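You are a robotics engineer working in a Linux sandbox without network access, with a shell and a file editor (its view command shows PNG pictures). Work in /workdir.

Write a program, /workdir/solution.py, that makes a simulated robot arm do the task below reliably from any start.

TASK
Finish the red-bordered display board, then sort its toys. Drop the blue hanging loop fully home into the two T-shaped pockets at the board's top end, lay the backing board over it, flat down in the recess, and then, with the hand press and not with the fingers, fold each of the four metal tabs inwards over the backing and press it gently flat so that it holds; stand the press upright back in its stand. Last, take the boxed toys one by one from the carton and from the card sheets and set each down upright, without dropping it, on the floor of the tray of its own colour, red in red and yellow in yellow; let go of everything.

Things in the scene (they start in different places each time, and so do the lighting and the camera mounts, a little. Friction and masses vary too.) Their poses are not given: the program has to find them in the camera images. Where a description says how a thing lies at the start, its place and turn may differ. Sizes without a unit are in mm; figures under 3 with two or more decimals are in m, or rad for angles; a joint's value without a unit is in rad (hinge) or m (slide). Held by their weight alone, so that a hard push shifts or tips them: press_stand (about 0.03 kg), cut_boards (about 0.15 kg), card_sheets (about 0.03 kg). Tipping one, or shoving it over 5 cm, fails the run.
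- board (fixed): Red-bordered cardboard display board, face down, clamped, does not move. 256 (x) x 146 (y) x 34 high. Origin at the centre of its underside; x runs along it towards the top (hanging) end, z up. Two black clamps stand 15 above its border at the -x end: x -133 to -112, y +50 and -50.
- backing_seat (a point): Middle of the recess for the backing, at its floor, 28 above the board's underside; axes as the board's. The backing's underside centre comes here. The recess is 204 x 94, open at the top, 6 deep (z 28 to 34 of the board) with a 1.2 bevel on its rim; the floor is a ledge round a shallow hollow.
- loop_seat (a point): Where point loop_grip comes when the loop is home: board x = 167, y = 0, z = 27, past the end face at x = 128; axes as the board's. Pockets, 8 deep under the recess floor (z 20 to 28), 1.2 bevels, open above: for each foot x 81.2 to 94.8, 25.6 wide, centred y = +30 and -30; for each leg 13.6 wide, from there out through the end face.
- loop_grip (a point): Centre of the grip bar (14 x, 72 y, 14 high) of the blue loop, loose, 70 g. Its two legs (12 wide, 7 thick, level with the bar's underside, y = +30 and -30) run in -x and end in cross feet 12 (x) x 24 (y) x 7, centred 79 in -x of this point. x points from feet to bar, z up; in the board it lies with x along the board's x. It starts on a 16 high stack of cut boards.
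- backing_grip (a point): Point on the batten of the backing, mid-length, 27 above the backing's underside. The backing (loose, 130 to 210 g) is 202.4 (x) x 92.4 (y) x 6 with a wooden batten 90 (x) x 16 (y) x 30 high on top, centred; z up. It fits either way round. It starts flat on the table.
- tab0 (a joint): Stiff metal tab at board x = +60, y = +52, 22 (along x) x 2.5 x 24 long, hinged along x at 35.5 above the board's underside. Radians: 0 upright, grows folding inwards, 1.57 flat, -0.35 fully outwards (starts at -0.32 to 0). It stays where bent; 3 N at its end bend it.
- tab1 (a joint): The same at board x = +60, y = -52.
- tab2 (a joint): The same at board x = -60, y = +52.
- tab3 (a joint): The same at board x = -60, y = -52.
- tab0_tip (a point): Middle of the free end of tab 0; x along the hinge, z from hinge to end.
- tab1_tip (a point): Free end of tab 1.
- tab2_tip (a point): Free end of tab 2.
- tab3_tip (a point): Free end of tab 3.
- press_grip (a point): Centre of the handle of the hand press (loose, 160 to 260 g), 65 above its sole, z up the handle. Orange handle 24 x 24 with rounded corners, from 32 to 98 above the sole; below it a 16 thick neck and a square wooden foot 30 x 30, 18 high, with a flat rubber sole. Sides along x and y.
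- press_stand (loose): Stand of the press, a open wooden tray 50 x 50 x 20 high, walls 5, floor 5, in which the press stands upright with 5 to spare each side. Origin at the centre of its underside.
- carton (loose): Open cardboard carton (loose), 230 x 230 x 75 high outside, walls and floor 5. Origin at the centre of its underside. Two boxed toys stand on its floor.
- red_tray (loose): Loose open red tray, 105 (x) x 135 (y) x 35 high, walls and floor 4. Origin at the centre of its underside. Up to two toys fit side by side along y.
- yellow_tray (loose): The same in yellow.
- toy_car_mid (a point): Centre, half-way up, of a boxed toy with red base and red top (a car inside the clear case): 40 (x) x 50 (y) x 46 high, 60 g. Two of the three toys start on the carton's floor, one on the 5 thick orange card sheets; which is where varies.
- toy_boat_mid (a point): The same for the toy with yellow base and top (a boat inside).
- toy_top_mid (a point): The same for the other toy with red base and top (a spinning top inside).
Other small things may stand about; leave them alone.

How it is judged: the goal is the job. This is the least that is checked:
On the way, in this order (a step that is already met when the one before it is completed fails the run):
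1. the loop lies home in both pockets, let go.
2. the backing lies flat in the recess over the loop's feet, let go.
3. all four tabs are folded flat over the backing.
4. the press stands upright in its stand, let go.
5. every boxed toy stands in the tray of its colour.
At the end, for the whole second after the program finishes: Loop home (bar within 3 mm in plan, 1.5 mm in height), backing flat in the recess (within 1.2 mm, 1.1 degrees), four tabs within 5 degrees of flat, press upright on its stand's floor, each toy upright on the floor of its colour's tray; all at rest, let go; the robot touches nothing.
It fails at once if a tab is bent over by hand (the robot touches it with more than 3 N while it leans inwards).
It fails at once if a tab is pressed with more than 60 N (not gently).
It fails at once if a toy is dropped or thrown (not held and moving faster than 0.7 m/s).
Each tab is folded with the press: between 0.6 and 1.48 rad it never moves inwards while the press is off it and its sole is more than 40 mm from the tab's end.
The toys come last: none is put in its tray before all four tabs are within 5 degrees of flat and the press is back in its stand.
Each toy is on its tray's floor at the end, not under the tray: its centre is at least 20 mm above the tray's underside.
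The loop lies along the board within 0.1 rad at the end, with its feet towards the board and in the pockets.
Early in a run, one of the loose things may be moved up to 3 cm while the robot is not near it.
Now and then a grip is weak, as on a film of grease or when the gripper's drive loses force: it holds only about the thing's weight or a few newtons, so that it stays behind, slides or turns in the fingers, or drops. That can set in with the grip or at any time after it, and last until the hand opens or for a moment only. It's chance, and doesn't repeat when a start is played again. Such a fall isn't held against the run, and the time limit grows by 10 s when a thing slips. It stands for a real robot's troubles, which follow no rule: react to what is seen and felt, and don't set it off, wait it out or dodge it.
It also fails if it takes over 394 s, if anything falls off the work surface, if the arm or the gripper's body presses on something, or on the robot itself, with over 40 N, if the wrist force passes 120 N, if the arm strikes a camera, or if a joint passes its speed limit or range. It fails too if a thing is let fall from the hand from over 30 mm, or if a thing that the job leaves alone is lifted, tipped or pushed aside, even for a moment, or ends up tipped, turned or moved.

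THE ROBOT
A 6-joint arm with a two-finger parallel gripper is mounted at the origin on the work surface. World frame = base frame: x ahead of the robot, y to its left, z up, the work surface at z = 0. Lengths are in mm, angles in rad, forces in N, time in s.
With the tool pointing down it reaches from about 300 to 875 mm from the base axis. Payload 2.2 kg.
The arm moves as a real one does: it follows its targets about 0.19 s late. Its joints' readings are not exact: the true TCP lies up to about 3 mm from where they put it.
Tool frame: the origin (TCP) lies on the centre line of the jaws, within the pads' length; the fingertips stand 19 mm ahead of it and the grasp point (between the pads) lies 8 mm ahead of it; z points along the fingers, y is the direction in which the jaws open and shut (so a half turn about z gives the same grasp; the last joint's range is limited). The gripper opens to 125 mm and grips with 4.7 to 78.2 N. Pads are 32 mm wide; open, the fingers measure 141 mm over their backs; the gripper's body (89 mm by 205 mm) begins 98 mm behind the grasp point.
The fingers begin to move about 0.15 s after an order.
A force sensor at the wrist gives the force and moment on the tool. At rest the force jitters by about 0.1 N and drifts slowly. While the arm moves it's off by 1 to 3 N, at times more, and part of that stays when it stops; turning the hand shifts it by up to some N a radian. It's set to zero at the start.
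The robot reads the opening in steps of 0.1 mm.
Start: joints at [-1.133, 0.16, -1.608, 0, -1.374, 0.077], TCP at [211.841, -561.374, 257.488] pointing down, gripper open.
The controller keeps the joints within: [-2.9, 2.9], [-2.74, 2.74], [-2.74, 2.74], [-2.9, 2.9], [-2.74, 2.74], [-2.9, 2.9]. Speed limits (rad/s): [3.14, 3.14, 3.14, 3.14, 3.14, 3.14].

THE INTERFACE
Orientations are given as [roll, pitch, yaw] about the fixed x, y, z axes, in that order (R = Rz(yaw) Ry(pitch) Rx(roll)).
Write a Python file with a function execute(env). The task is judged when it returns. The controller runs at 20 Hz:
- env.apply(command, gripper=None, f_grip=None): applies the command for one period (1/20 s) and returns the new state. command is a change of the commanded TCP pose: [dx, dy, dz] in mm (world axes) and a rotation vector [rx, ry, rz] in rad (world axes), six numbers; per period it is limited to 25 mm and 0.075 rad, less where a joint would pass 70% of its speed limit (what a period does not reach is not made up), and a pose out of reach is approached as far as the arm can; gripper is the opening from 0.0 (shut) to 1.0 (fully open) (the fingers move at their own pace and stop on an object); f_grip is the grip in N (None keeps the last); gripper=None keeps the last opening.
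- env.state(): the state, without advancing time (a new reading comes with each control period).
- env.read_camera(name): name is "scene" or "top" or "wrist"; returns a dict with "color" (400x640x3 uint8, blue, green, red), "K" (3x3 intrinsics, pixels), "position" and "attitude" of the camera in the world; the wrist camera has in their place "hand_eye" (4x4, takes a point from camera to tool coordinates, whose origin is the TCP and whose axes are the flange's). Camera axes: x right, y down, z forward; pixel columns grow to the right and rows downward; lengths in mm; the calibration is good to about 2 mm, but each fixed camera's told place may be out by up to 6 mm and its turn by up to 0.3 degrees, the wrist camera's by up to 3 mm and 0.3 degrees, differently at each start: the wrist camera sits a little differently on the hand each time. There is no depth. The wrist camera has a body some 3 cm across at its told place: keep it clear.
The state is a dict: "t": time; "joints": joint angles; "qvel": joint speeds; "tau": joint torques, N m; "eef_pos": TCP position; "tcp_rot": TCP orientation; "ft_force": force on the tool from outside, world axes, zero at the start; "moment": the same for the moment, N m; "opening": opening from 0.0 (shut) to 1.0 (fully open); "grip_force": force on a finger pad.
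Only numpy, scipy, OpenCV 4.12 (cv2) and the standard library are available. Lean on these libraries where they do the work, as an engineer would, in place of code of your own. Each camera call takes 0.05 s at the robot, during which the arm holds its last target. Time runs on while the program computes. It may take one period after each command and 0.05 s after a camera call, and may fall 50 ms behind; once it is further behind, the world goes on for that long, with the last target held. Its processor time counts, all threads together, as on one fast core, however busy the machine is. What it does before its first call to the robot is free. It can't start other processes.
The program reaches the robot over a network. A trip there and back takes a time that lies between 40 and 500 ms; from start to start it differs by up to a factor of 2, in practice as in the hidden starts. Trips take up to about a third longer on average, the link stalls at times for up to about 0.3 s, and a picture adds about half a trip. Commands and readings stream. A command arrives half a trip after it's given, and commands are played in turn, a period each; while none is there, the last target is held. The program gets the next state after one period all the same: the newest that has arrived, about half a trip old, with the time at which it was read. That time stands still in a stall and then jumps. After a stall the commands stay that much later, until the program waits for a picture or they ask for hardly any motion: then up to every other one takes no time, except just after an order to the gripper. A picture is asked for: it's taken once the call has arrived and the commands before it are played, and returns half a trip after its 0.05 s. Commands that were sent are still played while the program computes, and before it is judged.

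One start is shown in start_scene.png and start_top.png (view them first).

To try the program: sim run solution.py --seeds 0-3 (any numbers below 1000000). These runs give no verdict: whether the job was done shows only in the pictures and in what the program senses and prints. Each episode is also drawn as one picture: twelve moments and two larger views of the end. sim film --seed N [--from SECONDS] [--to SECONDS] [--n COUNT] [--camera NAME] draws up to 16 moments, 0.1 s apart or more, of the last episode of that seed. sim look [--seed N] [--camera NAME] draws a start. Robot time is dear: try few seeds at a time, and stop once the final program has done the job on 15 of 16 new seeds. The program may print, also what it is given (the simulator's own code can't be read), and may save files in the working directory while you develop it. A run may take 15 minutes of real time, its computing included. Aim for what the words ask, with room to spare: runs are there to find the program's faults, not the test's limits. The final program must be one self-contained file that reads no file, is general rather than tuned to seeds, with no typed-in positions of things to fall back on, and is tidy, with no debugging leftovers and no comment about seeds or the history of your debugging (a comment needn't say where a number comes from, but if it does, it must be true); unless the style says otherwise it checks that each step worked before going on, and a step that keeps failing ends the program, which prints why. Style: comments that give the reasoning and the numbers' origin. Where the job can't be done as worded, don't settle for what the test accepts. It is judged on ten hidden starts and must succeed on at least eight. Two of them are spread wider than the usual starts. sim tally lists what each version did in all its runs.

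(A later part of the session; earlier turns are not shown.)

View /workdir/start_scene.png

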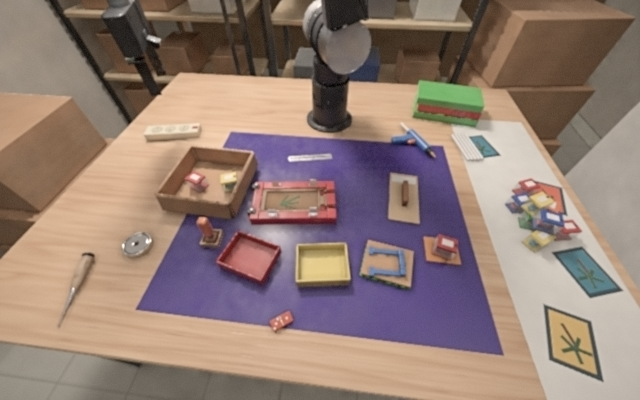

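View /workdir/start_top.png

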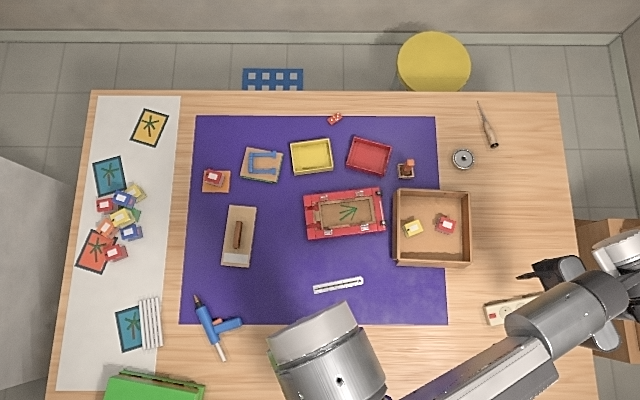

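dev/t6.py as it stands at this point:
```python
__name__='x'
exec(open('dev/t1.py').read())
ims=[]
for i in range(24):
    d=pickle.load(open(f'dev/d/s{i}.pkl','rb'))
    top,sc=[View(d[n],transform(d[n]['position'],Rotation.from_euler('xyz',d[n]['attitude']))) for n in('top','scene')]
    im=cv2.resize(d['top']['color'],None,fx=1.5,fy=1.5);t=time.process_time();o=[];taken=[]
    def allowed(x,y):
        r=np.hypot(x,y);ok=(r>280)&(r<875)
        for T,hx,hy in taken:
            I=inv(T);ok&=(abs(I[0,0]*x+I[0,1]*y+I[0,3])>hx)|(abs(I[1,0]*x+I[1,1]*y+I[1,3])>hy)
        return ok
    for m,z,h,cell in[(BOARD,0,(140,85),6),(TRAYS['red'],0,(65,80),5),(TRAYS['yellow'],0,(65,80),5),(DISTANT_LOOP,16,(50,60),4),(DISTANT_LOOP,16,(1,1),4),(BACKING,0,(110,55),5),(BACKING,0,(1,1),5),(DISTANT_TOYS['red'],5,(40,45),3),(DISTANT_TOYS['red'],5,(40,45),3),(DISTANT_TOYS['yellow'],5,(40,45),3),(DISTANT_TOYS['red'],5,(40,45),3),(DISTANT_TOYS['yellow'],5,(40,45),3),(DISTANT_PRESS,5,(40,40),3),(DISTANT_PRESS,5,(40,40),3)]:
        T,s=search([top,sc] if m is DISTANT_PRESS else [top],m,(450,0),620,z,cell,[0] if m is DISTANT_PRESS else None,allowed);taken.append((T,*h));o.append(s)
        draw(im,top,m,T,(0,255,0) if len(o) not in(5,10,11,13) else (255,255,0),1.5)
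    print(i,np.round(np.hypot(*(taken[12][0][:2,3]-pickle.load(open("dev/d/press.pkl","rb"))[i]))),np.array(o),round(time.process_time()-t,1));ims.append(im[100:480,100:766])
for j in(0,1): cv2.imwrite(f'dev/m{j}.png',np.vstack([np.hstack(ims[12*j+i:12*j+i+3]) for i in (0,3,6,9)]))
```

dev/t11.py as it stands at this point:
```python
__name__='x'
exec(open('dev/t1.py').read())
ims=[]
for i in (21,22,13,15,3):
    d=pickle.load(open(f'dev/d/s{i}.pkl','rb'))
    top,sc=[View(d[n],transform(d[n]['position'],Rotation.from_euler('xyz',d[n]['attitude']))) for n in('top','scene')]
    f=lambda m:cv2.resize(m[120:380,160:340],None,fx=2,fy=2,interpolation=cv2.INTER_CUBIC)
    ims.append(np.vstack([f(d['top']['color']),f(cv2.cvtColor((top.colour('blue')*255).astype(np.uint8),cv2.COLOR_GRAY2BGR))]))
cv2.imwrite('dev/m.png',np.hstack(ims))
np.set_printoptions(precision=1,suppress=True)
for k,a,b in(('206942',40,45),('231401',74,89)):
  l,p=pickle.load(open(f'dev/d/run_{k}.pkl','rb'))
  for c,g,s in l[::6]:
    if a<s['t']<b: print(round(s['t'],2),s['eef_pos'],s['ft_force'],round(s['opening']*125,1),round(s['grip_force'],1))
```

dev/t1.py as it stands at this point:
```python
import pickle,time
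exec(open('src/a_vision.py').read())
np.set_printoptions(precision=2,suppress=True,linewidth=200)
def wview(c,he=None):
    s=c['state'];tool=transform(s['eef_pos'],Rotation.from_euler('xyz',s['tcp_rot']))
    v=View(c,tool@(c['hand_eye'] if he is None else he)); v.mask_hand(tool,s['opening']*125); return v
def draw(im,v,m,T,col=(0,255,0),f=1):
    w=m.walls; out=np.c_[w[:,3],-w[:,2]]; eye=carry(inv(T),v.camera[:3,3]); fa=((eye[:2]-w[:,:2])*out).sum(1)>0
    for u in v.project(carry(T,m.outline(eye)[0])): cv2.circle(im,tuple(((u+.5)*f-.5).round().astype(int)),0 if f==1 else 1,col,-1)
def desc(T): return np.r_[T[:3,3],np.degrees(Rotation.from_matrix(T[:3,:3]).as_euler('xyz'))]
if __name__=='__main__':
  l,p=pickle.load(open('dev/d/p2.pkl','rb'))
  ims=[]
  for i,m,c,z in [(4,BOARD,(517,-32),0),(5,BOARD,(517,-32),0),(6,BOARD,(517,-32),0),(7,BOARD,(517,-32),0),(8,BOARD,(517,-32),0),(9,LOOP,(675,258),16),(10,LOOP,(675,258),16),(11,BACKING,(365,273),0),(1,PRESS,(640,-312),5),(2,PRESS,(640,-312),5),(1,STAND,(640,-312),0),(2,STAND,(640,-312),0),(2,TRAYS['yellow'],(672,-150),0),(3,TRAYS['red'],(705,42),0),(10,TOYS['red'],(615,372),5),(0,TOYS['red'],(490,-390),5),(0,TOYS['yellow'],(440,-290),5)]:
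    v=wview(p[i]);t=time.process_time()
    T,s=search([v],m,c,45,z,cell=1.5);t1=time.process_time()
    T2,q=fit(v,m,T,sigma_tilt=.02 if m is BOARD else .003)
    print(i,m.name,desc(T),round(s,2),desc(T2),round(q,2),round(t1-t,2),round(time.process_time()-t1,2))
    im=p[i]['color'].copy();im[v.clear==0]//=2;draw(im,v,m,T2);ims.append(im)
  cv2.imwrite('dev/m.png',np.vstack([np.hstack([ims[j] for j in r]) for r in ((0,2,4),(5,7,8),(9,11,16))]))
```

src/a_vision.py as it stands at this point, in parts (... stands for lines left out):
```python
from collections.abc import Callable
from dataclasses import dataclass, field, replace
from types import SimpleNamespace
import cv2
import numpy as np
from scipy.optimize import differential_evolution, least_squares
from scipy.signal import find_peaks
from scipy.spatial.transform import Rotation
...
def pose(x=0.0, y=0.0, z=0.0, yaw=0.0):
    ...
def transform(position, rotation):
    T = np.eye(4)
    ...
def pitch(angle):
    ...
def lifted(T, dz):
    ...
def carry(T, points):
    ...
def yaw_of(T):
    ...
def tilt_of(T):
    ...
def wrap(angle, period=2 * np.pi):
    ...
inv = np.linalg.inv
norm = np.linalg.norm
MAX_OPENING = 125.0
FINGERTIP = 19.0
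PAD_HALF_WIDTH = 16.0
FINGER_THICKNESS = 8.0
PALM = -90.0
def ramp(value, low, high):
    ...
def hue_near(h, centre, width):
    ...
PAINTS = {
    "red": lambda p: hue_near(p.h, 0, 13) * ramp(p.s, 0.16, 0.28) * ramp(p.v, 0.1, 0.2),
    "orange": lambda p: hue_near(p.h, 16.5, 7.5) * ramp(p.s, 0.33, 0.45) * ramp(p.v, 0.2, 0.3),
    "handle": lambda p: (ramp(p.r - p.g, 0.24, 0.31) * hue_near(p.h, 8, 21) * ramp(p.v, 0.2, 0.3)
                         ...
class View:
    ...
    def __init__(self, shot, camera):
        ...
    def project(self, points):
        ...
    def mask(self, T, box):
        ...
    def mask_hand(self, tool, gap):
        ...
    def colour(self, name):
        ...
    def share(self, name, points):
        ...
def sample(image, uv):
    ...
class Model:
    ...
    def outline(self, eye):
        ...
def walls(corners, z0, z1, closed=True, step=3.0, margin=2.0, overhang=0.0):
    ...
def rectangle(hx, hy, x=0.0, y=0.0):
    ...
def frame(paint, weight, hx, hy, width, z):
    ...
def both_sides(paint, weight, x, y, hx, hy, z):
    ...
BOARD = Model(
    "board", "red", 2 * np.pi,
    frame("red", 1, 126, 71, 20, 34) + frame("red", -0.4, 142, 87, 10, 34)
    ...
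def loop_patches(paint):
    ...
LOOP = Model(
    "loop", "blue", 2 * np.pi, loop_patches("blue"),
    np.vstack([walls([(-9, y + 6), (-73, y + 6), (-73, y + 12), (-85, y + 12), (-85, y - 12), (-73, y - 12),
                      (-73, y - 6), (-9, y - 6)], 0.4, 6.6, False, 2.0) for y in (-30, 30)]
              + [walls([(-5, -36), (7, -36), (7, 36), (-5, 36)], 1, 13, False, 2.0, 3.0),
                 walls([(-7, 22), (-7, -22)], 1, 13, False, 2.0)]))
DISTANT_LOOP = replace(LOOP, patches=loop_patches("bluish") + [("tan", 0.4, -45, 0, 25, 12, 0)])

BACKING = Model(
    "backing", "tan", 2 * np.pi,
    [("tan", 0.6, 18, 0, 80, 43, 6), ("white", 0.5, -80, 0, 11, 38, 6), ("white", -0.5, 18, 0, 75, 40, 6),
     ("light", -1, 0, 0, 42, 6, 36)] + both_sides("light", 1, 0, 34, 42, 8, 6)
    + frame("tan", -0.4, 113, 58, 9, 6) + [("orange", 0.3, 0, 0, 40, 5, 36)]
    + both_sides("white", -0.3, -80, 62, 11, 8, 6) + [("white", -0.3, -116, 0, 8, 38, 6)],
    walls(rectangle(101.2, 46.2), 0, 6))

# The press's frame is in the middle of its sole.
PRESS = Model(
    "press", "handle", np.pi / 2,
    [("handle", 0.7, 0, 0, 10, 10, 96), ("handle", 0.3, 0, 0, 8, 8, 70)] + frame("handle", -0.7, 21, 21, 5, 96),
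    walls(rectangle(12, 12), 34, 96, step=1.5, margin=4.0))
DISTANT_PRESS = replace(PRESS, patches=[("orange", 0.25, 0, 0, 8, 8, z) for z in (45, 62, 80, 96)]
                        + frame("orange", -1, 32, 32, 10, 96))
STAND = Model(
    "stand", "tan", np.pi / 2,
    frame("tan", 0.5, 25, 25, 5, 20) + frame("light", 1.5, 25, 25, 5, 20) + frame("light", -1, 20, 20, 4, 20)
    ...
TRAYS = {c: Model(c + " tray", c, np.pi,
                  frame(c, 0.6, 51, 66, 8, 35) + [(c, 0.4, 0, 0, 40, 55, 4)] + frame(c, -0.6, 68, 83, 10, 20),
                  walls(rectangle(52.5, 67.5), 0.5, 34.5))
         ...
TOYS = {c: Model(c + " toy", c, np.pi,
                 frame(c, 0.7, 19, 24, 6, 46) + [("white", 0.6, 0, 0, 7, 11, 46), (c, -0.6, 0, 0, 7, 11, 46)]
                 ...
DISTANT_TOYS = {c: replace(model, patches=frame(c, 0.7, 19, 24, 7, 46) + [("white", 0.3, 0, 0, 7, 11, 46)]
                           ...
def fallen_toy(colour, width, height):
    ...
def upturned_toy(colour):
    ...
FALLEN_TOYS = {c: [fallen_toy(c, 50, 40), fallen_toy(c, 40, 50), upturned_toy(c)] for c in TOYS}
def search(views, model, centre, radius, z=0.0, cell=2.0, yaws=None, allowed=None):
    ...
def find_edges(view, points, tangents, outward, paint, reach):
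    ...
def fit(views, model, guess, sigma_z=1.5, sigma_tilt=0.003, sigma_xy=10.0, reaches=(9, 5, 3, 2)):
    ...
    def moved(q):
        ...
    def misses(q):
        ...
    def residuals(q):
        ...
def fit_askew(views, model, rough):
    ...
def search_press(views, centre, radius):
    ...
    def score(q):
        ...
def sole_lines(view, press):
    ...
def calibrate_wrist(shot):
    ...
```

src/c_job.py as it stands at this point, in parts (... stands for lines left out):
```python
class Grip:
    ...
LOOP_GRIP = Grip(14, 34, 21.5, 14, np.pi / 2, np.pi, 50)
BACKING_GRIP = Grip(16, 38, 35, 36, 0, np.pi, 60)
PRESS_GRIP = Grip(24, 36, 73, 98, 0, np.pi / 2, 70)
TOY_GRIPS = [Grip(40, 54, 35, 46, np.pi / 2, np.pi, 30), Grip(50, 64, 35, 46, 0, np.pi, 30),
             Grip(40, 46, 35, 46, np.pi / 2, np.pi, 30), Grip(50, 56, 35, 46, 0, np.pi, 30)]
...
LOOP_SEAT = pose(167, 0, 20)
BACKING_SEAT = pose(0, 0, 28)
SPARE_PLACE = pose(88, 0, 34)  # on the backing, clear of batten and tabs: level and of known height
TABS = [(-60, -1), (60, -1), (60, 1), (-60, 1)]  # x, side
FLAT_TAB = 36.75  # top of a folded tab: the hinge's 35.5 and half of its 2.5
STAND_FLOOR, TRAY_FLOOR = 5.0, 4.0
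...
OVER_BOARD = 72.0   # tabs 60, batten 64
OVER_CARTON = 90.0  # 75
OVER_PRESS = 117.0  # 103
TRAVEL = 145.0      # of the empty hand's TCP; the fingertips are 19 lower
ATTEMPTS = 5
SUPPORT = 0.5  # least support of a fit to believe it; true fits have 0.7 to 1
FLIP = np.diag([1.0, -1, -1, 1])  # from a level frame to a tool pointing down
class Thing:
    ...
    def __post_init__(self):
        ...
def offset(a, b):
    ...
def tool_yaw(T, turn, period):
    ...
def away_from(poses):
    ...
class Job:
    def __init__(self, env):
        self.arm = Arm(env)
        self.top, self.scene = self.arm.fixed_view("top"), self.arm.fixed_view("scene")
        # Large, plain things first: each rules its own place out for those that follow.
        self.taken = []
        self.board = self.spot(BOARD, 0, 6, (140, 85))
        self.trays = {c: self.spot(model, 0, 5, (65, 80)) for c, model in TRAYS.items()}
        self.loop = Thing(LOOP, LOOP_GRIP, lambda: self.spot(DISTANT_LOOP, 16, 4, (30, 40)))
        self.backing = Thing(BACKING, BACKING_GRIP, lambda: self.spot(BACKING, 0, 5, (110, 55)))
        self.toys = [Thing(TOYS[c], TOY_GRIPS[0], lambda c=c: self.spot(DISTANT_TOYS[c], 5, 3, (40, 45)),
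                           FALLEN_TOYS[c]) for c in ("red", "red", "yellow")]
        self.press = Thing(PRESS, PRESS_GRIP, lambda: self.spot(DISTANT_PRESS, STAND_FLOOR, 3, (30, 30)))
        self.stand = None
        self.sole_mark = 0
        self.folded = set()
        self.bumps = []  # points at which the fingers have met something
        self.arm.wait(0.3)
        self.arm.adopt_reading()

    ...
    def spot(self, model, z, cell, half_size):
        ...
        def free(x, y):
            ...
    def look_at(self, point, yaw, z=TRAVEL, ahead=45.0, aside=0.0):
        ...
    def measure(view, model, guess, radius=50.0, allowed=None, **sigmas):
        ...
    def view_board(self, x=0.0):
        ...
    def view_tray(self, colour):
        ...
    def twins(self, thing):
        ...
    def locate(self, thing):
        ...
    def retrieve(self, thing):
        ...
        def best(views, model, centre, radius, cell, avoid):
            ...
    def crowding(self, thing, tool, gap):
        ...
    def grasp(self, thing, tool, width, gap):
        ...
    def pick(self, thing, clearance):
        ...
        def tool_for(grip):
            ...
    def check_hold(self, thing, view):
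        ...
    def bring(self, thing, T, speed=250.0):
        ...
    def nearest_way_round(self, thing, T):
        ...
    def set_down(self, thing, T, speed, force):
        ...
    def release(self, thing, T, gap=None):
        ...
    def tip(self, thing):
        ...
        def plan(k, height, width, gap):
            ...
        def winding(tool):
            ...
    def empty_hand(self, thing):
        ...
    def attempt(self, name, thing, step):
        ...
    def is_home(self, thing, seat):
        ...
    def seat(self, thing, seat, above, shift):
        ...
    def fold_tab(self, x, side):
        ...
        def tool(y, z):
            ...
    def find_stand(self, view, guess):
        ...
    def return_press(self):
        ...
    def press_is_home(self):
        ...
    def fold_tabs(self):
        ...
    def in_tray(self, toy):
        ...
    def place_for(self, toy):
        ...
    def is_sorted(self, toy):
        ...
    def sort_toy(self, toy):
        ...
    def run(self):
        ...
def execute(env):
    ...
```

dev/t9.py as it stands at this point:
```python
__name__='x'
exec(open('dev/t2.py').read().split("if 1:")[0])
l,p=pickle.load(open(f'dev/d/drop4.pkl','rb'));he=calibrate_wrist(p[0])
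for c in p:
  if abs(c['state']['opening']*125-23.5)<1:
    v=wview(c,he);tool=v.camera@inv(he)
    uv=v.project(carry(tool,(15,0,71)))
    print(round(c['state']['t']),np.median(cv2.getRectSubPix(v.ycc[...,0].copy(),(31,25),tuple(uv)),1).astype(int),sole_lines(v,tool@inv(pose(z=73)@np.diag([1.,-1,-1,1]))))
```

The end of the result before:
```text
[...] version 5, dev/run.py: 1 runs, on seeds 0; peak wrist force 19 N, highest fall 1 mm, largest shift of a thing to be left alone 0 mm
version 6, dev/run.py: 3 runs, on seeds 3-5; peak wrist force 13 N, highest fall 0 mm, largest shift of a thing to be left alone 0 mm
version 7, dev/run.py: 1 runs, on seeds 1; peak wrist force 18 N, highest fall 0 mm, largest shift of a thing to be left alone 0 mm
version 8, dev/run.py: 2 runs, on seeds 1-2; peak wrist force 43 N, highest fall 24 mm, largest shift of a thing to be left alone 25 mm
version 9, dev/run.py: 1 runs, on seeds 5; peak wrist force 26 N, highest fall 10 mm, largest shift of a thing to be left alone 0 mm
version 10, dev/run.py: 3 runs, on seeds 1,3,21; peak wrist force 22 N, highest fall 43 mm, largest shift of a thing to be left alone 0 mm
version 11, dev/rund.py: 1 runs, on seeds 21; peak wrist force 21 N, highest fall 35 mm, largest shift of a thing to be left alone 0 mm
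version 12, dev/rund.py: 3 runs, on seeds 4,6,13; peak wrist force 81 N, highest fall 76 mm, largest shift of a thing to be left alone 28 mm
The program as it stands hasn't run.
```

```bash
cd /workdir; python3 dev/t6.py; tail -n 8 dev/out_2.txt dev/out_4.txt dev/out_13.txt dev/out_6.txt; ls dev dev/d | head -100
```

```text
0 2.0 [1.1  0.87 0.9  1.35 1.13 1.22 0.71 1.08 0.96 1.15 0.56 0.56 0.64 0.34] 4.3
1 2.0 [1.07 0.85 0.91 1.34 1.12 1.32 0.58 1.08 0.96 1.07 0.57 0.51 0.59 0.32] 4.2
2 7.0 [1.05 0.78 0.8  1.38 1.13 1.23 0.64 1.15 0.96 1.12 0.57 0.5  0.8  0.33] 4.3
3 6.0 [1.08 0.86 0.77 1.36 1.12 1.16 0.67 1.15 1.14 0.63 0.57 0.56 0.7  0.34] 4.3
4 5.0 [1.01 0.83 0.82 1.35 1.13 1.18 0.72 1.19 1.19 0.92 0.57 0.57 0.47 0.35] 3.9
5 3.0 [1.11 0.84 0.85 1.35 1.09 0.87 0.64 1.04 1.01 1.07 0.55 0.48 0.72 0.29] 3.9
6 8.0 [1.08 0.81 0.85 1.38 1.14 1.23 0.67 1.09 1.08 0.97 0.56 0.55 0.74 0.31] 4.1
7 6.0 [1.08 0.86 0.83 1.35 1.15 1.24 0.72 1.18 0.94 1.14 0.6  0.54 0.8  0.28] 3.9
8 6.0 [1.11 0.87 0.89 1.35 1.1  1.18 0.7  1.16 1.08 1.04 0.54 0.54 0.54 0.33] 4.0
9 8.0 [1.17 0.86 0.76 1.37 1.12 1.28 0.61 1.11 1.01 1.06 0.51 0.57 0.77 0.34] 4.0
10 9.0 [1.12 0.83 0.92 1.34 1.12 1.23 0.58 1.06 0.96 1.06 0.55 0.56 0.65 0.34] 4.0
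11 12.0 [1.05 0.88 0.92 1.32 1.09 1.19 0.73 1.15 0.82 1.07 0.57 0.55 0.55 0.33] 4.3
12 4.0 [1.04 0.77 0.92 1.36 1.11 1.18 0.75 1.2  0.94 1.12 0.56 0.54 0.66 0.34] 4.1
13 4.0 [1.13 0.84 0.82 1.32 1.08 0.71 0.64 1.08 0.57 0.83 0.57 0.52 0.78 0.36] 4.1
14 3.0 [1.09 0.84 0.75 1.37 1.14 1.22 0.71 1.16 1.16 0.94 0.58 0.52 0.69 0.3 ] 4.2
15 6.0 [1.06 0.85 0.88 1.33 1.12 1.18 0.79 1.11 1.   1.2  0.54 0.51 0.4  0.35] 4.2
16 5.0 [1.12 0.86 0.89 1.3  1.1  1.1  0.69 1.17 0.89 1.1  0.62 0.55 0.54 0.27] 4.2
17 16.0 [1.16 0.81 0.83 1.38 1.11 1.12 0.68 1.14 1.12 0.96 0.56 0.47 0.52 0.3 ] 3.7
18 2.0 [1.01 0.78 0.88 1.38 1.15 1.18 0.69 1.15 0.8  1.07 0.58 0.51 0.69 0.32] 4.4
19 5.0 [1.03 0.79 0.67 1.37 1.1  1.13 0.68 1.19 0.9  0.95 0.58 0.58 0.45 0.33] 4.5
20 6.0 [1.03 0.82 0.83 1.37 1.14 1.27 0.61 1.18 0.94 1.07 0.57 0.57 0.63 0.32] 4.5
21 5.0 [1.04 0.86 0.74 1.33 1.09 1.18 0.65 1.16 1.12 0.88 0.56 0.54 0.78 0.4 ] 4.2
22 5.0 [1.09 0.85 0.74 1.35 1.1  1.26 0.73 1.18 0.89 1.17 0.57 0.52 0.73 0.33] 4.2
23 9.0 [1.03 0.88 0.82 1.35 1.14 1.24 0.65 1.13 0.86 1.11 0.55 0.52 0.84 0.29] 4.3
==> dev/out_4.txt <==
             fit 3 [ 649.44 -161.42   -3.45   -1.97   -4.52   82.02] 0.49 0.5
          red toy set down 5.92 [-0.7   0.49  5.02]
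          red toy measure [540.28  45.42  32.72   0.     0.    82.57] 1.24 0.92
    386 s: red toy: the fingers met something on the way to the red toy
          red toy measure [539.74  43.02  32.55  -0.     0.    82.92] 1.25 1.0
    key 207998
seed 4 drawn, picture: /workdir/pics/film_61_4.png
1 run

==> dev/out_13.txt <==
    196 s: tabs: the fingers met something on the way to the press
          lead [449.    83.15  44.22]
             press [397.38  84.    15.53   0.    53.99  -2.37] [ 0.81 -0.03  0.59] 0.93
    214 s: tabs: the fingers met something on the way to the press
    Giving up: tabs failed 5 times; the last time, the fingers met something on the way to the press.
    key 241229
seed 13 drawn, picture: /workdir/pics/film_60_13.png
1 run

==> dev/out_6.txt <==
          yellow toy hold [-0.    0.75 -0.58 -0.14 -0.    0.13] 0.89
          yellow toy set down -0.04 [-1.08  0.72  7.58]
          yellow tray measure [ 674.21 -215.33   -1.03   -0.      0.    164.63] 0.97 1.0
          yellow toy measure [ 672.24 -211.74    0.77    0.     -0.    168.1 ] 1.09 0.99
    341 s: yellow toy: done
    key 244062
seed 6 drawn, picture: /workdir/pics/film_59_6.png
1 run
dev:
col.py
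d
drop.py
e1.py
e2.py
e3.py
go.sh
godrop.sh
keys.txt
lib0.py
m.png
m0.png
m1.png
ortho.py
out_1-2.txt
out_1.txt
out_13.txt
out_21.txt
out_3.txt
out_4.txt
out_6.txt
p0.py
p1.py
p2.py
p3.py
pics.py
rec.py
run.py
rund.py
t1.py
t10.py
t11.py
t12.py
t13.py
t2.py
t3.py
t4.py
t5.py
t6.py
t7.py
t8.py
t9.py

dev/d:
drop13.pkl
drop21.pkl
drop4.pkl
p2.pkl
press.pkl
run_206942.pkl
run_207998.pkl
run_216895.pkl
run_218371.pkl
run_224448.pkl
run_231401.pkl
run_238781.pkl
run_241229.pkl
run_244062.pkl
s0.pkl
s1.pkl
s10.pkl
s11.pkl
s12.pkl
s13.pkl
s14.pkl
s15.pkl
s16.pkl
s17.pkl
s18.pkl
s19.pkl
s2.pkl
s20.pkl
s21.pkl
s22.pkl
s23.pkl
s3.pkl
s4.pkl
s5.pkl
s6.pkl
s7.pkl
s8.pkl
s9.pkl
tipped.pkl
w_437113.pkl
wl_0.png
wl_1.png
wl_10.png
wl_11.png
wl_12.png
wl_13.png
wl_14.png
wl_15.png
wl_16.png
wl_17.png
wl_2.png
wl_3.png
wl_4.png
wl_5.png
wl_6.png
tail: cannot open 'dev/out_2.txt' for reading: No such file or directory
```

```bash
cd /workdir; cat dev/out_1-2.txt | cut -c1-170 | tail -70; cat > dev/t14.py <<'E'
__name__='x'
exec(open('dev/t1.py').read())
ims=[]
for i in (5,13,16,3):
    d=pickle.load(open(f'dev/d/s{i}.pkl','rb'))
    top=View(d['top'],transform(d['top']['position'],Rotation.from_euler('xyz',d['top']['attitude'])))
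    T,s=search([top],BACKING,(450,0),620,0,5)
    im=cv2.resize(d['top']['color'],None,fx=1.5,fy=1.5);draw(im,top,BACKING,T,(0,255,0),1.5);print(i,desc(T),s);ims.append(im)
cv2.imwrite('dev/m.png',np.vstack([np.hstack(ims[:2]),np.hstack(ims[2:])]))
E
python3 dev/t14.py
```

View /workdir/dev/m.png

```text
          board in hand [-0.69 -0.52  0.02  0.01 -0.01 -0.01] 0.98
          backing set down -0.13 [-3.36  1.18 14.39]
          board measure [488.6   32.21  -1.94   0.03   0.    83.02] 0.85 0.9
          backing seated [-0.49 -0.89 -0.01  0.47 -0.35  0.03] 1.0
          loop seated [ 1.01 -1.02 -0.75  0.07 -0.03 -0.31] 0.57
    58 s: backing: done
          stand measure [ 608.04 -375.34   -0.08    0.      0.     73.47] 0.74 1.0
          press measure [ 608.06 -375.68    4.91    0.     -0.    -15.58] 0.87 0.92
          sole 2 2
          sole 2 2
          tab -60 -1 1.35 [-3.56  0.89  9.45]
          sole 2 2
          tab 60 -1 1.37 [-3.94  0.59 10.45]
          sole 2 2
          tab 60 1 1.17 [ 0.36 -0.33 10.24]
          sole 2 2
          tab -60 1 1.11 [ 0.26  0.14 10.46]
          sole 2 2
          stand measure [ 607.85 -375.35   -0.46    0.      0.     73.49] 0.71 1.0
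          press set down 0.21 [-1.1   1.24  7.73]
          stand measure [ 608.01 -375.77   -0.47    0.      0.     72.08] 0.69 1.0
          press measure [ 607.66 -376.37    4.54   -0.     -0.     70.78] 0.88 0.92
          board measure [488.7   32.23  -2.2    0.01   0.    82.98] 0.85 0.82
          tab look 0.0 1.0
          tab look 0.0 1.0
          tab look 0.0 1.0
          tab look 0.0 0.99653405
    130 s: tabs: done
          red tray measure [649.96 -72.29  -1.11   0.     0.01 172.97] 0.98 1.0
          yellow tray measure [688.35  79.68  -0.67  -0.01  -0.     4.72] 0.98 1.0
          red toy measure [ 424.47 -228.86    4.29    0.      0.      6.45] 1.28 0.98
    146 s: red toy: the fingers have closed on nothing
          lost [ 424.63 -231.79   17.      0.      0.      9.  ] 1.28
          red toy measure [ 422.44 -231.5    17.07    0.     -0.      6.39] 1.28 0.62
          red toy hold [-0.03 -2.41 -2.57  0.18  0.   -0.73] 0.47
    161 s: red toy: the red toy has moved in the fingers
          red toy set down 0.11 [-0.41  0.78  7.49]
          lost [ 422.45 -228.88    0.      0.      0.      9.  ] 1.27
          red toy measure [ 423.09 -227.8    -0.01    0.     -0.      6.34] 1.29 1.0
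          red toy hold [ 0.01  1.05  1.49 -0.05  0.02 -0.7 ] 0.95
          red toy set down -2.5 None
          red tray measure [649.9  -72.34  -1.33   0.     0.01 172.91] 0.95 1.0
          red toy measure [ 646.11 -102.93    2.65    0.     -0.    172.92] 0.58 1.0
    195 s: red toy: done
          red toy measure [500.08 425.99   4.99   0.    -0.    28.77] 1.19 0.99
          red toy hold [-0.    0.55  0.99 -0.19 -0.    0.32] 1.0
          red toy set down 1.37 [-0.43  0.7   5.3 ]
          red tray measure [649.96 -72.33  -1.41  -0.     0.01 173.02] 0.92 1.0
          red toy measure [654.81 -34.39   2.44   0.    -0.   173.48] 0.57 0.72
    220 s: red toy: done
          yellow toy measure [ 405.47 -349.36    4.24   -0.      0.      4.13] 1.29 1.0
          yellow toy hold [ 0.    0.09  0.23  0.   -0.   -0.03] 0.66
          yellow toy set down 0.22 [-1.37  0.34  7.88]
          yellow tray measure [688.33  79.69  -0.78  -0.01  -0.     4.63] 0.96 1.0
          yellow toy measure [688.76  80.64   0.86  -0.     0.     4.66] 0.39 1.0
    246 s: yellow toy: the yellow toy is not where it was thought to be
          lost [659.27 109.91   0.     0.     0.     0.  ] 0.53
          yellow toy measure [655.8  111.21   0.01  -0.    -0.     4.62] 0.51 0.51
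    257 s: yellow toy: the fingers met something on the way to the yellow toy
          lost [666.59  43.06  17.     0.     0.     9.  ] 0.55
          yellow toy measure [660.68  39.08  17.01   0.    -0.     4.69] 0.51 0.51
    271 s: yellow toy: the fingers met something on the way to the yellow toy
          lost [660.68 108.08  17.     0.     0.     0.  ] 0.54
          yellow toy measure [658.47 111.58  17.01  -0.    -0.     4.67] 0.51 0.49
    279 s: yellow toy: the yellow toy is not where it was thought to be
    Giving up. yellow toy: no luck in 4 tries
    key 218371
seed 1 drawn, picture: /workdir/pics/film_53_1.png
seed 2 drawn, picture: /workdir/pics/film_53_2.png
2 run
5 [341.48 354.5    0.     0.     0.     6.92] 0.873621940612793
13 [ 488.38 -223.11    0.      0.      0.    159.23] 0.7080341577529907
16 [370.06 408.18   0.     0.     0.    20.77] 1.1046395301818848
3 [398.62 347.29   0.     0.     0.    34.62] 1.1590789556503296
```

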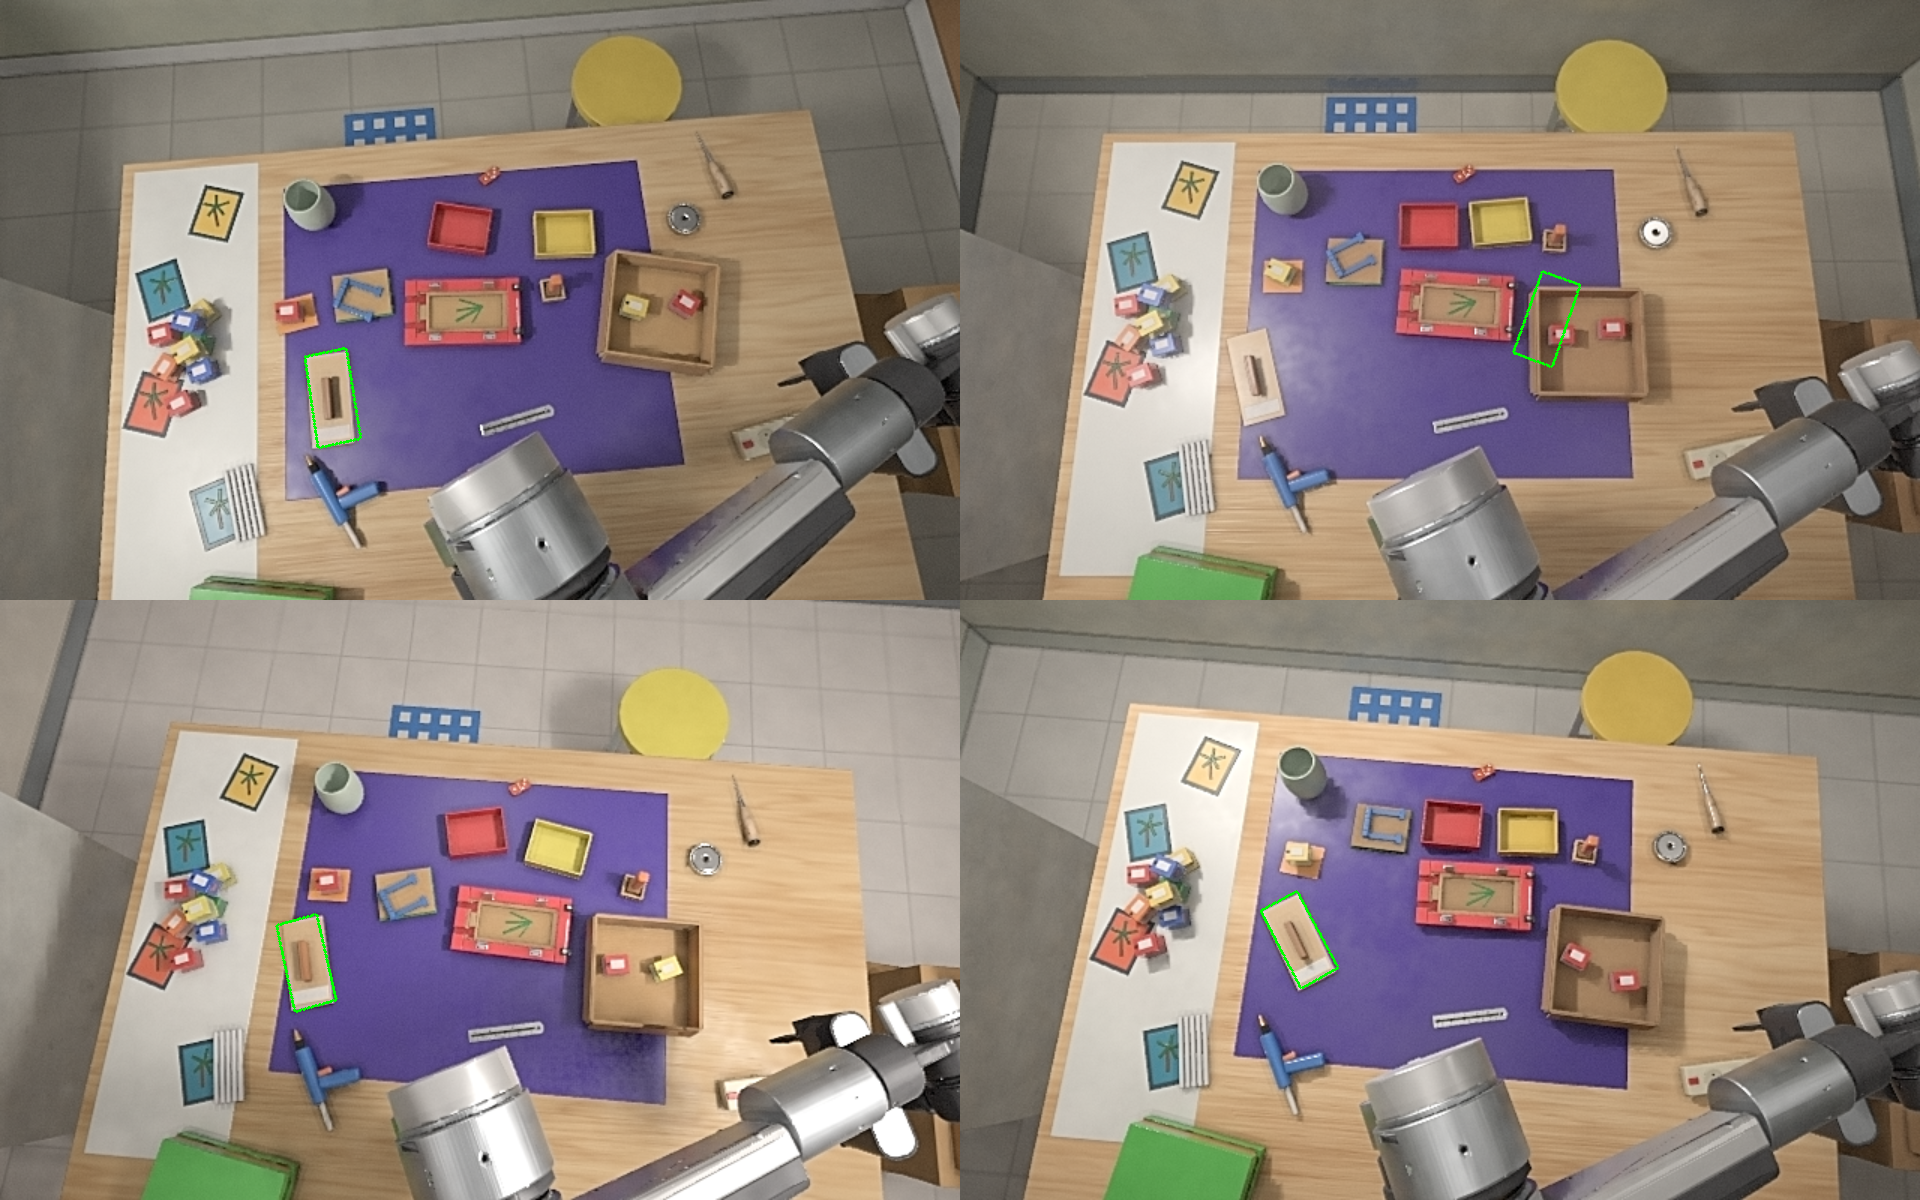

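```bash
cd /workdir; cat > dev/t14.py <<'E'
__name__='x'
exec(open('dev/t1.py').read())
tops=[];true=[]
for i in range(24):
    d=pickle.load(open(f'dev/d/s{i}.pkl','rb'))
    top=View(d['top'],transform(d['top']['position'],Rotation.from_euler('xyz',d['top']['attitude'])));tops.append(top)
    true.append(search([top],BACKING,(354,431) if i==13 else (370,370),40 if i==13 else 200,0,5)[0])
base=[("light", -1, 0, 0, 42, 6, 36)] + both_sides("light", 1, 0, 34, 42, 8, 6)
def V(tan,wl,wb,fr,org,L,ws,ends=0):
    return replace(BACKING,patches=[("tan", tan, 18, 0, 80, 43, 6), ("white", wl, -80, 0, 11, 38, 6), ("white", -wb, 18, 0, 75, 40, 6),("light", -L, 0, 0, 42, 6, 36)] + both_sides("light", L-ends, 0, 34, 42, 8, 6)+[("light",ends/2,s*72,0,16,8,6) for s in(-1,1)]
    + frame("tan", -fr, 113, 58, 9, 6) + [("orange", org, 0, 0, 40, 5, 36)]
    + both_sides("white", -ws, -80, 62, 11, 8, 6) + [("white", -ws, -116, 0, 8, 38, 6)])
for a in [(.6,.5,.5,.4,.3,1,.3),(.6,.4,0,.4,.3,1,.3),(.6,.4,.1,.4,.3,2,.2,1),(.6,.3,0,.4,.3,2,.15,1),(.8,.3,0,.4,.2,2,0,1)]:
    m=V(*a);r=[]
    for top,T in zip(tops,true):
        s=search([top],m,T[:2,3],30,0,5)[1]
        f=search([top],m,(450,0),620,0,5,None,lambda x,y:(np.hypot(x-T[0,3],y-T[1,3])>110)&(np.hypot(x,y)>280)&(np.hypot(x,y)<875))
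        r.append((s,f[1]))
    r=np.array(r);print(a,'min true',r[:,0].min().round(2),'max false',r[:,1].max().round(2),'margins',np.sort(r[:,0]-r[:,1])[:4])
E
python3 dev/t14.py
```

```text
(0.6, 0.5, 0.5, 0.4, 0.3, 1, 0.3) min true 0.54 max false 0.79 margins [-0.17  0.24  0.37  0.42]
(0.6, 0.4, 0, 0.4, 0.3, 1, 0.3) min true 0.73 max false 0.85 margins [0.02 0.27 0.3  0.35]
(0.6, 0.4, 0.1, 0.4, 0.3, 2, 0.2, 1) min true 1.14 max false 1.16 margins [0.06 0.14 0.16 0.22]
(0.6, 0.3, 0, 0.4, 0.3, 2, 0.15, 1) min true 1.09 max false 1.15 margins [-0.    0.07  0.09  0.19]
(0.8, 0.3, 0, 0.4, 0.2, 2, 0, 1) min true 1.29 max false 1.31 margins [-0.02  0.1   0.11  0.14]
```

```bash
cd /workdir; cat > dev/t14.py <<'E'
__name__='x'
exec(open('dev/t1.py').read())
tops=[];true=[]
for i in range(24):
    d=pickle.load(open(f'dev/d/s{i}.pkl','rb'))
    vs=[View(d[n],transform(d[n]['position'],Rotation.from_euler('xyz',d[n]['attitude']))) for n in('top','scene')];tops.append(vs)
    true.append(search(vs[:1],BACKING,(354,431) if i==13 else (370,370),40 if i==13 else 200,0,5)[0])
def V(tan,wl,wb,fr,org,L,ws,ends=0):
    return replace(BACKING,patches=[("tan", tan, 18, 0, 80, 43, 6), ("white", wl, -80, 0, 11, 38, 6), ("white", -wb, 18, 0, 75, 40, 6),("light", -L, 0, 0, 42, 6, 36)] + both_sides("light", L-ends, 0, 34, 42, 8, 6)+[("light",ends/2,s*72,0,16,8,6) for s in(-1,1)]
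    + frame("tan", -fr, 113, 58, 9, 6) + [("orange", org, 0, 0, 40, 5, 36)]
    + both_sides("white", -ws, -80, 62, 11, 8, 6) + [("white", -ws, -116, 0, 8, 38, 6)])
for n in (1,2):
  for a in [(.6,.5,.5,.4,.3,1,.3),(.6,.5,.1,.4,.3,1,.1,.5),(.6,.6,0,.5,.2,1,.2,.5)]:
    m=V(*a);r=[];fs=[]
    for vs,T in zip(tops,true):
        A,s=search(vs[:n],m,T[:2,3],30,0,5)
        F,f=search(vs[:n],m,(450,0),620,0,5,None,lambda x,y:(np.hypot(x-T[0,3],y-T[1,3])>110)&(np.hypot(x,y)>280)&(np.hypot(x,y)<875))
        r.append((s,f,fit(vs[:1],m,A,reaches=(3,2))[1],fit(vs[:1],m,F,reaches=(3,2))[1]));fs.append(F[:2,3].round())
    r=np.array(r);k=np.argsort(r[:,0]-r[:,1])[:4];print(n,a,'min true',r[:,0].min().round(2),'max false',r[:,1].max().round(2),'margins',(r[:,0]-r[:,1])[k],k,[fs[j] for j in k],r[:,2].min(),r[:,3].max())
E
python3 dev/t14.py
```

```text
1 (0.6, 0.5, 0.5, 0.4, 0.3, 1, 0.3) min true 0.54 max false 0.79 margins [-0.17  0.24  0.37  0.42] [13  5 15 16] [array([ 488., -223.]), array([ 70., 449.]), array([ 545., -265.]), array([ 478., -436.])] 0.865979381443299 0.5927835051546392
1 (0.6, 0.5, 0.1, 0.4, 0.3, 1, 0.1, 0.5) min true 1.0 max false 0.91 margins [0.24 0.32 0.33 0.36] [13 16 15 11] [array([ 63., 469.]), array([  42., -466.]), array([ 549., -420.]), array([  12., -438.])] 0.4690721649484536 0.5979381443298969
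1 (0.6, 0.6, 0, 0.5, 0.2, 1, 0.2, 0.5) min true 1.03 max false 0.87 margins [0.29 0.33 0.41 0.46] [13 16 11  5] [array([ 71., 479.]), array([  31., -456.]), array([  12., -438.]), array([ 71., 454.])] 0.4690721649484536 0.44329896907216493
2 (0.6, 0.5, 0.5, 0.4, 0.3, 1, 0.3) min true 0.75 max false 0.74 margins [0.12 0.16 0.32 0.33] [13  1 10  6] [array([ 56., 442.]), array([ 56., 442.]), array([ 65., 451.]), array([ 291., -347.])] 0.845360824742268 0.5154639175257731
2 (0.6, 0.5, 0.1, 0.4, 0.3, 1, 0.1, 0.5) min true 1.09 max false 0.91 margins [0.22 0.24 0.26 0.27] [ 1 13 10 18] [array([ 37., 458.]), array([ 30., 455.]), array([ 33., 458.]), array([ 45., 460.])] 0.35051546391752575 0.6134020618556701
2 (0.6, 0.6, 0, 0.5, 0.2, 1, 0.2, 0.5) min true 1.11 max false 0.82 margins [0.34 0.35 0.37 0.41] [ 1 13 16 10] [array([ 35., 460.]), array([ 30., 455.]), array([ 66., 476.]), array([ 33., 458.])] 0.35051546391752575 0.5670103092783505
```

```bash
cd /workdir; python3 - <<'E'
p='src/a_vision.py';s=open(p).read()
a=s.index('BACKING = Model(');b=s.index("# The press's frame")
s=s[:a]+'''# The backing is known by its white label at one end and by its batten, darker than all around it.
BACKING = Model(
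    "backing", "tan", 2 * np.pi,
    [("tan", 0.6, 18, 0, 80, 43, 6), ("white", 0.6, -80, 0, 11, 38, 6), ("white", -0.2, -116, 0, 8, 38, 6),
     ("orange", 0.2, 0, 0, 40, 5, 36), ("light", -1, 0, 0, 42, 6, 36),
     ("light", 0.25, -72, 0, 16, 8, 6), ("light", 0.25, 72, 0, 16, 8, 6)]
    + both_sides("light", 0.5, 0, 34, 42, 8, 6) + both_sides("white", -0.2, -80, 62, 11, 8, 6)
    + frame("tan", -0.5, 113, 58, 9, 6),
    walls(rectangle(101.2, 46.2), 0, 6))

'''+s[b:]
open(p,'w').write(s)
p='src/c_job.py';s=open(p).read()
l='''        self.backing = Thing(BACKING, BACKING_GRIP, lambda: self.spot(BACKING, 0, 5, (110, 55)))
'''
s=s.replace(l,'')
s=s.replace("        self.stand = None\n        self.sole",l+"        self.stand = None\n        self.sole")
s=s.replace("# Large, plain things first: each rules","# The surest matches first: each rules")
open(p,'w').write(s)
E
cat > dev/t15.py <<'E'
__name__='x'
exec(open('dev/t1.py').read())
for i in range(24):
    d=pickle.load(open(f'dev/d/s{i}.pkl','rb'))
    vs=[View(d[n],transform(d[n]['position'],Rotation.from_euler('xyz',d[n]['attitude']))) for n in('top',)]
    A,s=search(vs,BACKING,(450,0),620,0,5);B,q=fit(vs,BACKING,A,reaches=(5,3,2));print(i,desc(A),round(s,2),desc(inv(A)@B),round(q,2))
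l,p=pickle.load(open('dev/d/drop4.pkl','rb'))
for k,c in enumerate(p):
    if c['name']=='wrist' and c['state']['t']<140: print(k,round(c['state']['t'],1),np.round(c['state']['eef_pos']),round(c['state']['opening']*125))
E
python3 dev/t15.py; grep -n "press\|sole\|stand" dev/out_4.txt | head -30
```

```text
0 [364.39 267.76   0.     0.     0.   -20.77] 1.38 [-2.11  9.69  0.1  -0.   -0.    4.01] 0.98
1 [392.78 305.33   0.     0.     0.     6.92] 1.41 [-2.28  4.32  0.01 -0.   -0.    1.39] 0.97
2 [345. 250.   0.   0.   0.   0.] 1.37 [-2.58  7.93  0.04 -0.   -0.    2.17] 0.98
3 [394.51 344.45   0.     0.     0.    34.62] 1.32 [ 0.86  3.94  0.01  0.    0.   -2.23] 0.98
4 [345.84 360.07   0.     0.     0.     6.92] 1.29 [-2.84  2.89 -0.01 -0.    0.   -1.37] 0.97
5 [340. 350.   0.   0.   0.   0.] 1.2 [-2.38  9.23  0.01 -0.    0.    2.75] 0.99
6 [321.48 311.78   0.     0.     0.     6.92] 1.33 [-3.76  5.87  0.02 -0.   -0.    1.9 ] 0.97
7 [361.86 248.31   0.     0.     0.   -13.85] 1.37 [-4.9   2.09  0.02 -0.   -0.    1.55] 0.94
8 [424.03 255.83   0.     0.     0.   -20.77] 1.29 [-4.99  1.51  0.09  0.   -0.   -2.65] 0.98
9 [327.27 289.03   0.     0.     0.    13.85] 1.41 [-3.8   5.45 -0.   -0.    0.    2.53] 0.99
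10 [330. 270.   0.   0.   0.   0.] 1.36 [-4.3  10.3   0.03 -0.   -0.    4.25] 0.97
11 [330.62 270.5    0.     0.     0.    27.69] 1.28 [-2.22  1.57  0.01  0.   -0.    0.66] 0.99
12 [342.97 296.3    0.     0.     0.    20.77] 1.34 [-2.09  2.19  0.    0.    0.   -3.74] 0.98
13 [360.46 425.95   0.     0.     0.    13.85] 1.03 [-0.28 11.    0.03 -0.    0.    1.76] 0.94
14 [357.29 265.76   0.     0.     0.     6.92] 1.35 [-4.78 -1.16 -0.01  0.    0.   -2.54] 0.99
15 [407.39 226.51   0.     0.     0.     6.92] 1.35 [-0.79 -0.39 -0.01  0.    0.    1.34] 0.96
16 [371.3  402.87   0.     0.     0.    13.85] 1.19 [-0.97  1.71 -0.02 -0.    0.    0.92] 0.98
17 [385.5  281.14   0.     0.     0.   -20.77] 1.34 [-3.23  7.2   0.02 -0.   -0.    2.39] 0.95
18 [402.43 269.37   0.     0.     0.   -20.77] 1.3 [-2.8   3.34  0.03 -0.   -0.    1.27] 0.97
19 [435.79 365.95   0.     0.     0.     6.92] 1.27 [-5.19 -0.99 -0.07 -0.    0.    1.66] 0.96
20 [514.02 409.3    0.     0.     0.    20.77] 1.31 [-2.51  1.98 -0.04 -0.    0.   -3.38] 0.97
21 [365.37 322.63   0.     0.     0.    27.69] 1.31 [-0.83  2.21  0.03  0.   -0.   -2.85] 0.99
22 [362.27 253.23   0.     0.     0.    27.69] 1.38 [-1.02  4.1   0.03  0.   -0.   -1.49] 0.96
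23 [370. 285.   0.   0.   0.   0.] 1.37 [-3.34  1.61 -0.   -0.    0.    2.92] 0.98
0 0.3 [ 211. -556.  252.] 125
3 8.8 [490. -26. 145.] 125
4 11.9 [589. 244. 145.] 125
5 19.6 [639. 247.  93.] 14
6 22.6 [549. 117.  61.] 14
7 31.6 [500.  44. 145.] 125
8 35.0 [327. 357. 145.] 125
9 43.0 [337. 379. 107.] 16
10 47.0 [533. -24. 100.] 16
11 55.8 [492. -26. 145.] 125
12 58.9 [ 574. -252.  165.] 125
13 65.8 [ 652. -256.   78.] 24
14 68.2 [ 652. -256.  163.] 24
15 79.3 [ 587. -250.  165.] 125
16 86.2 [ 648. -256.   78.] 24
17 88.6 [ 648. -256.  163.] 24
18 96.1 [591. -98. 260.] 125
19 98.9 [660. -19. 190.] 125
20 101.5 [ 717. -105.  190.] 125
21 103.9 [ 636. -167.  190.] 125
22 127.6 [475.  55. 165.] 125
23 134.1 [540.  40. 107.] 24
24 136.3 [539.  40. 163.] 24
25 139.4 [ 606. -100.  163.] 24
12:          press spot [ 639. -252.    5.    0.    0.    0.] 0.47
31:          press measure [ 651.67 -256.1     4.99    0.     -0.     84.71] 0.92 0.73
32:          stand measure [ 646.51 -256.35   -0.01   -0.      0.     -2.76] 0.77 1.0
33:          sole [] 0
34:    68 s: tabs: the press has moved in the fingers
35:          press set down 3.03 [-1.18  0.91  5.35]
36:          press measure [ 648.31 -255.95    4.99    0.     -0.01   83.37] 0.91 0.98
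37:          sole [2] 2
41:             press [639.72 -82.66  25.23   0.    74.59 -15.92] [ 0.93 -0.26  0.27] 0.74
42:          press set down 5.96 [-1.33  2.04  5.56]
43:          press measure [539.49  39.75  33.62   0.    -0.    81.02] 0.97 0.98
44:          sole [3] 3
45:          sole [3] 3
47:          sole [3] 3
49:          sole [3] 3
51:          sole [3] 3
53:          sole [3] 3
54:          stand measure [ 646.94 -256.37   -0.03    0.      0.     85.85] 0.75 1.0
55:          press set down -0.13 [-0.96  0.79  5.59]
56:          press measure [ 646.55 -255.79    4.98    0.     -0.     -3.4 ] 0.93 0.91
57:          stand measure [ 647.65 -256.33   -0.01    0.     -0.     84.87] 0.71 1.0
```

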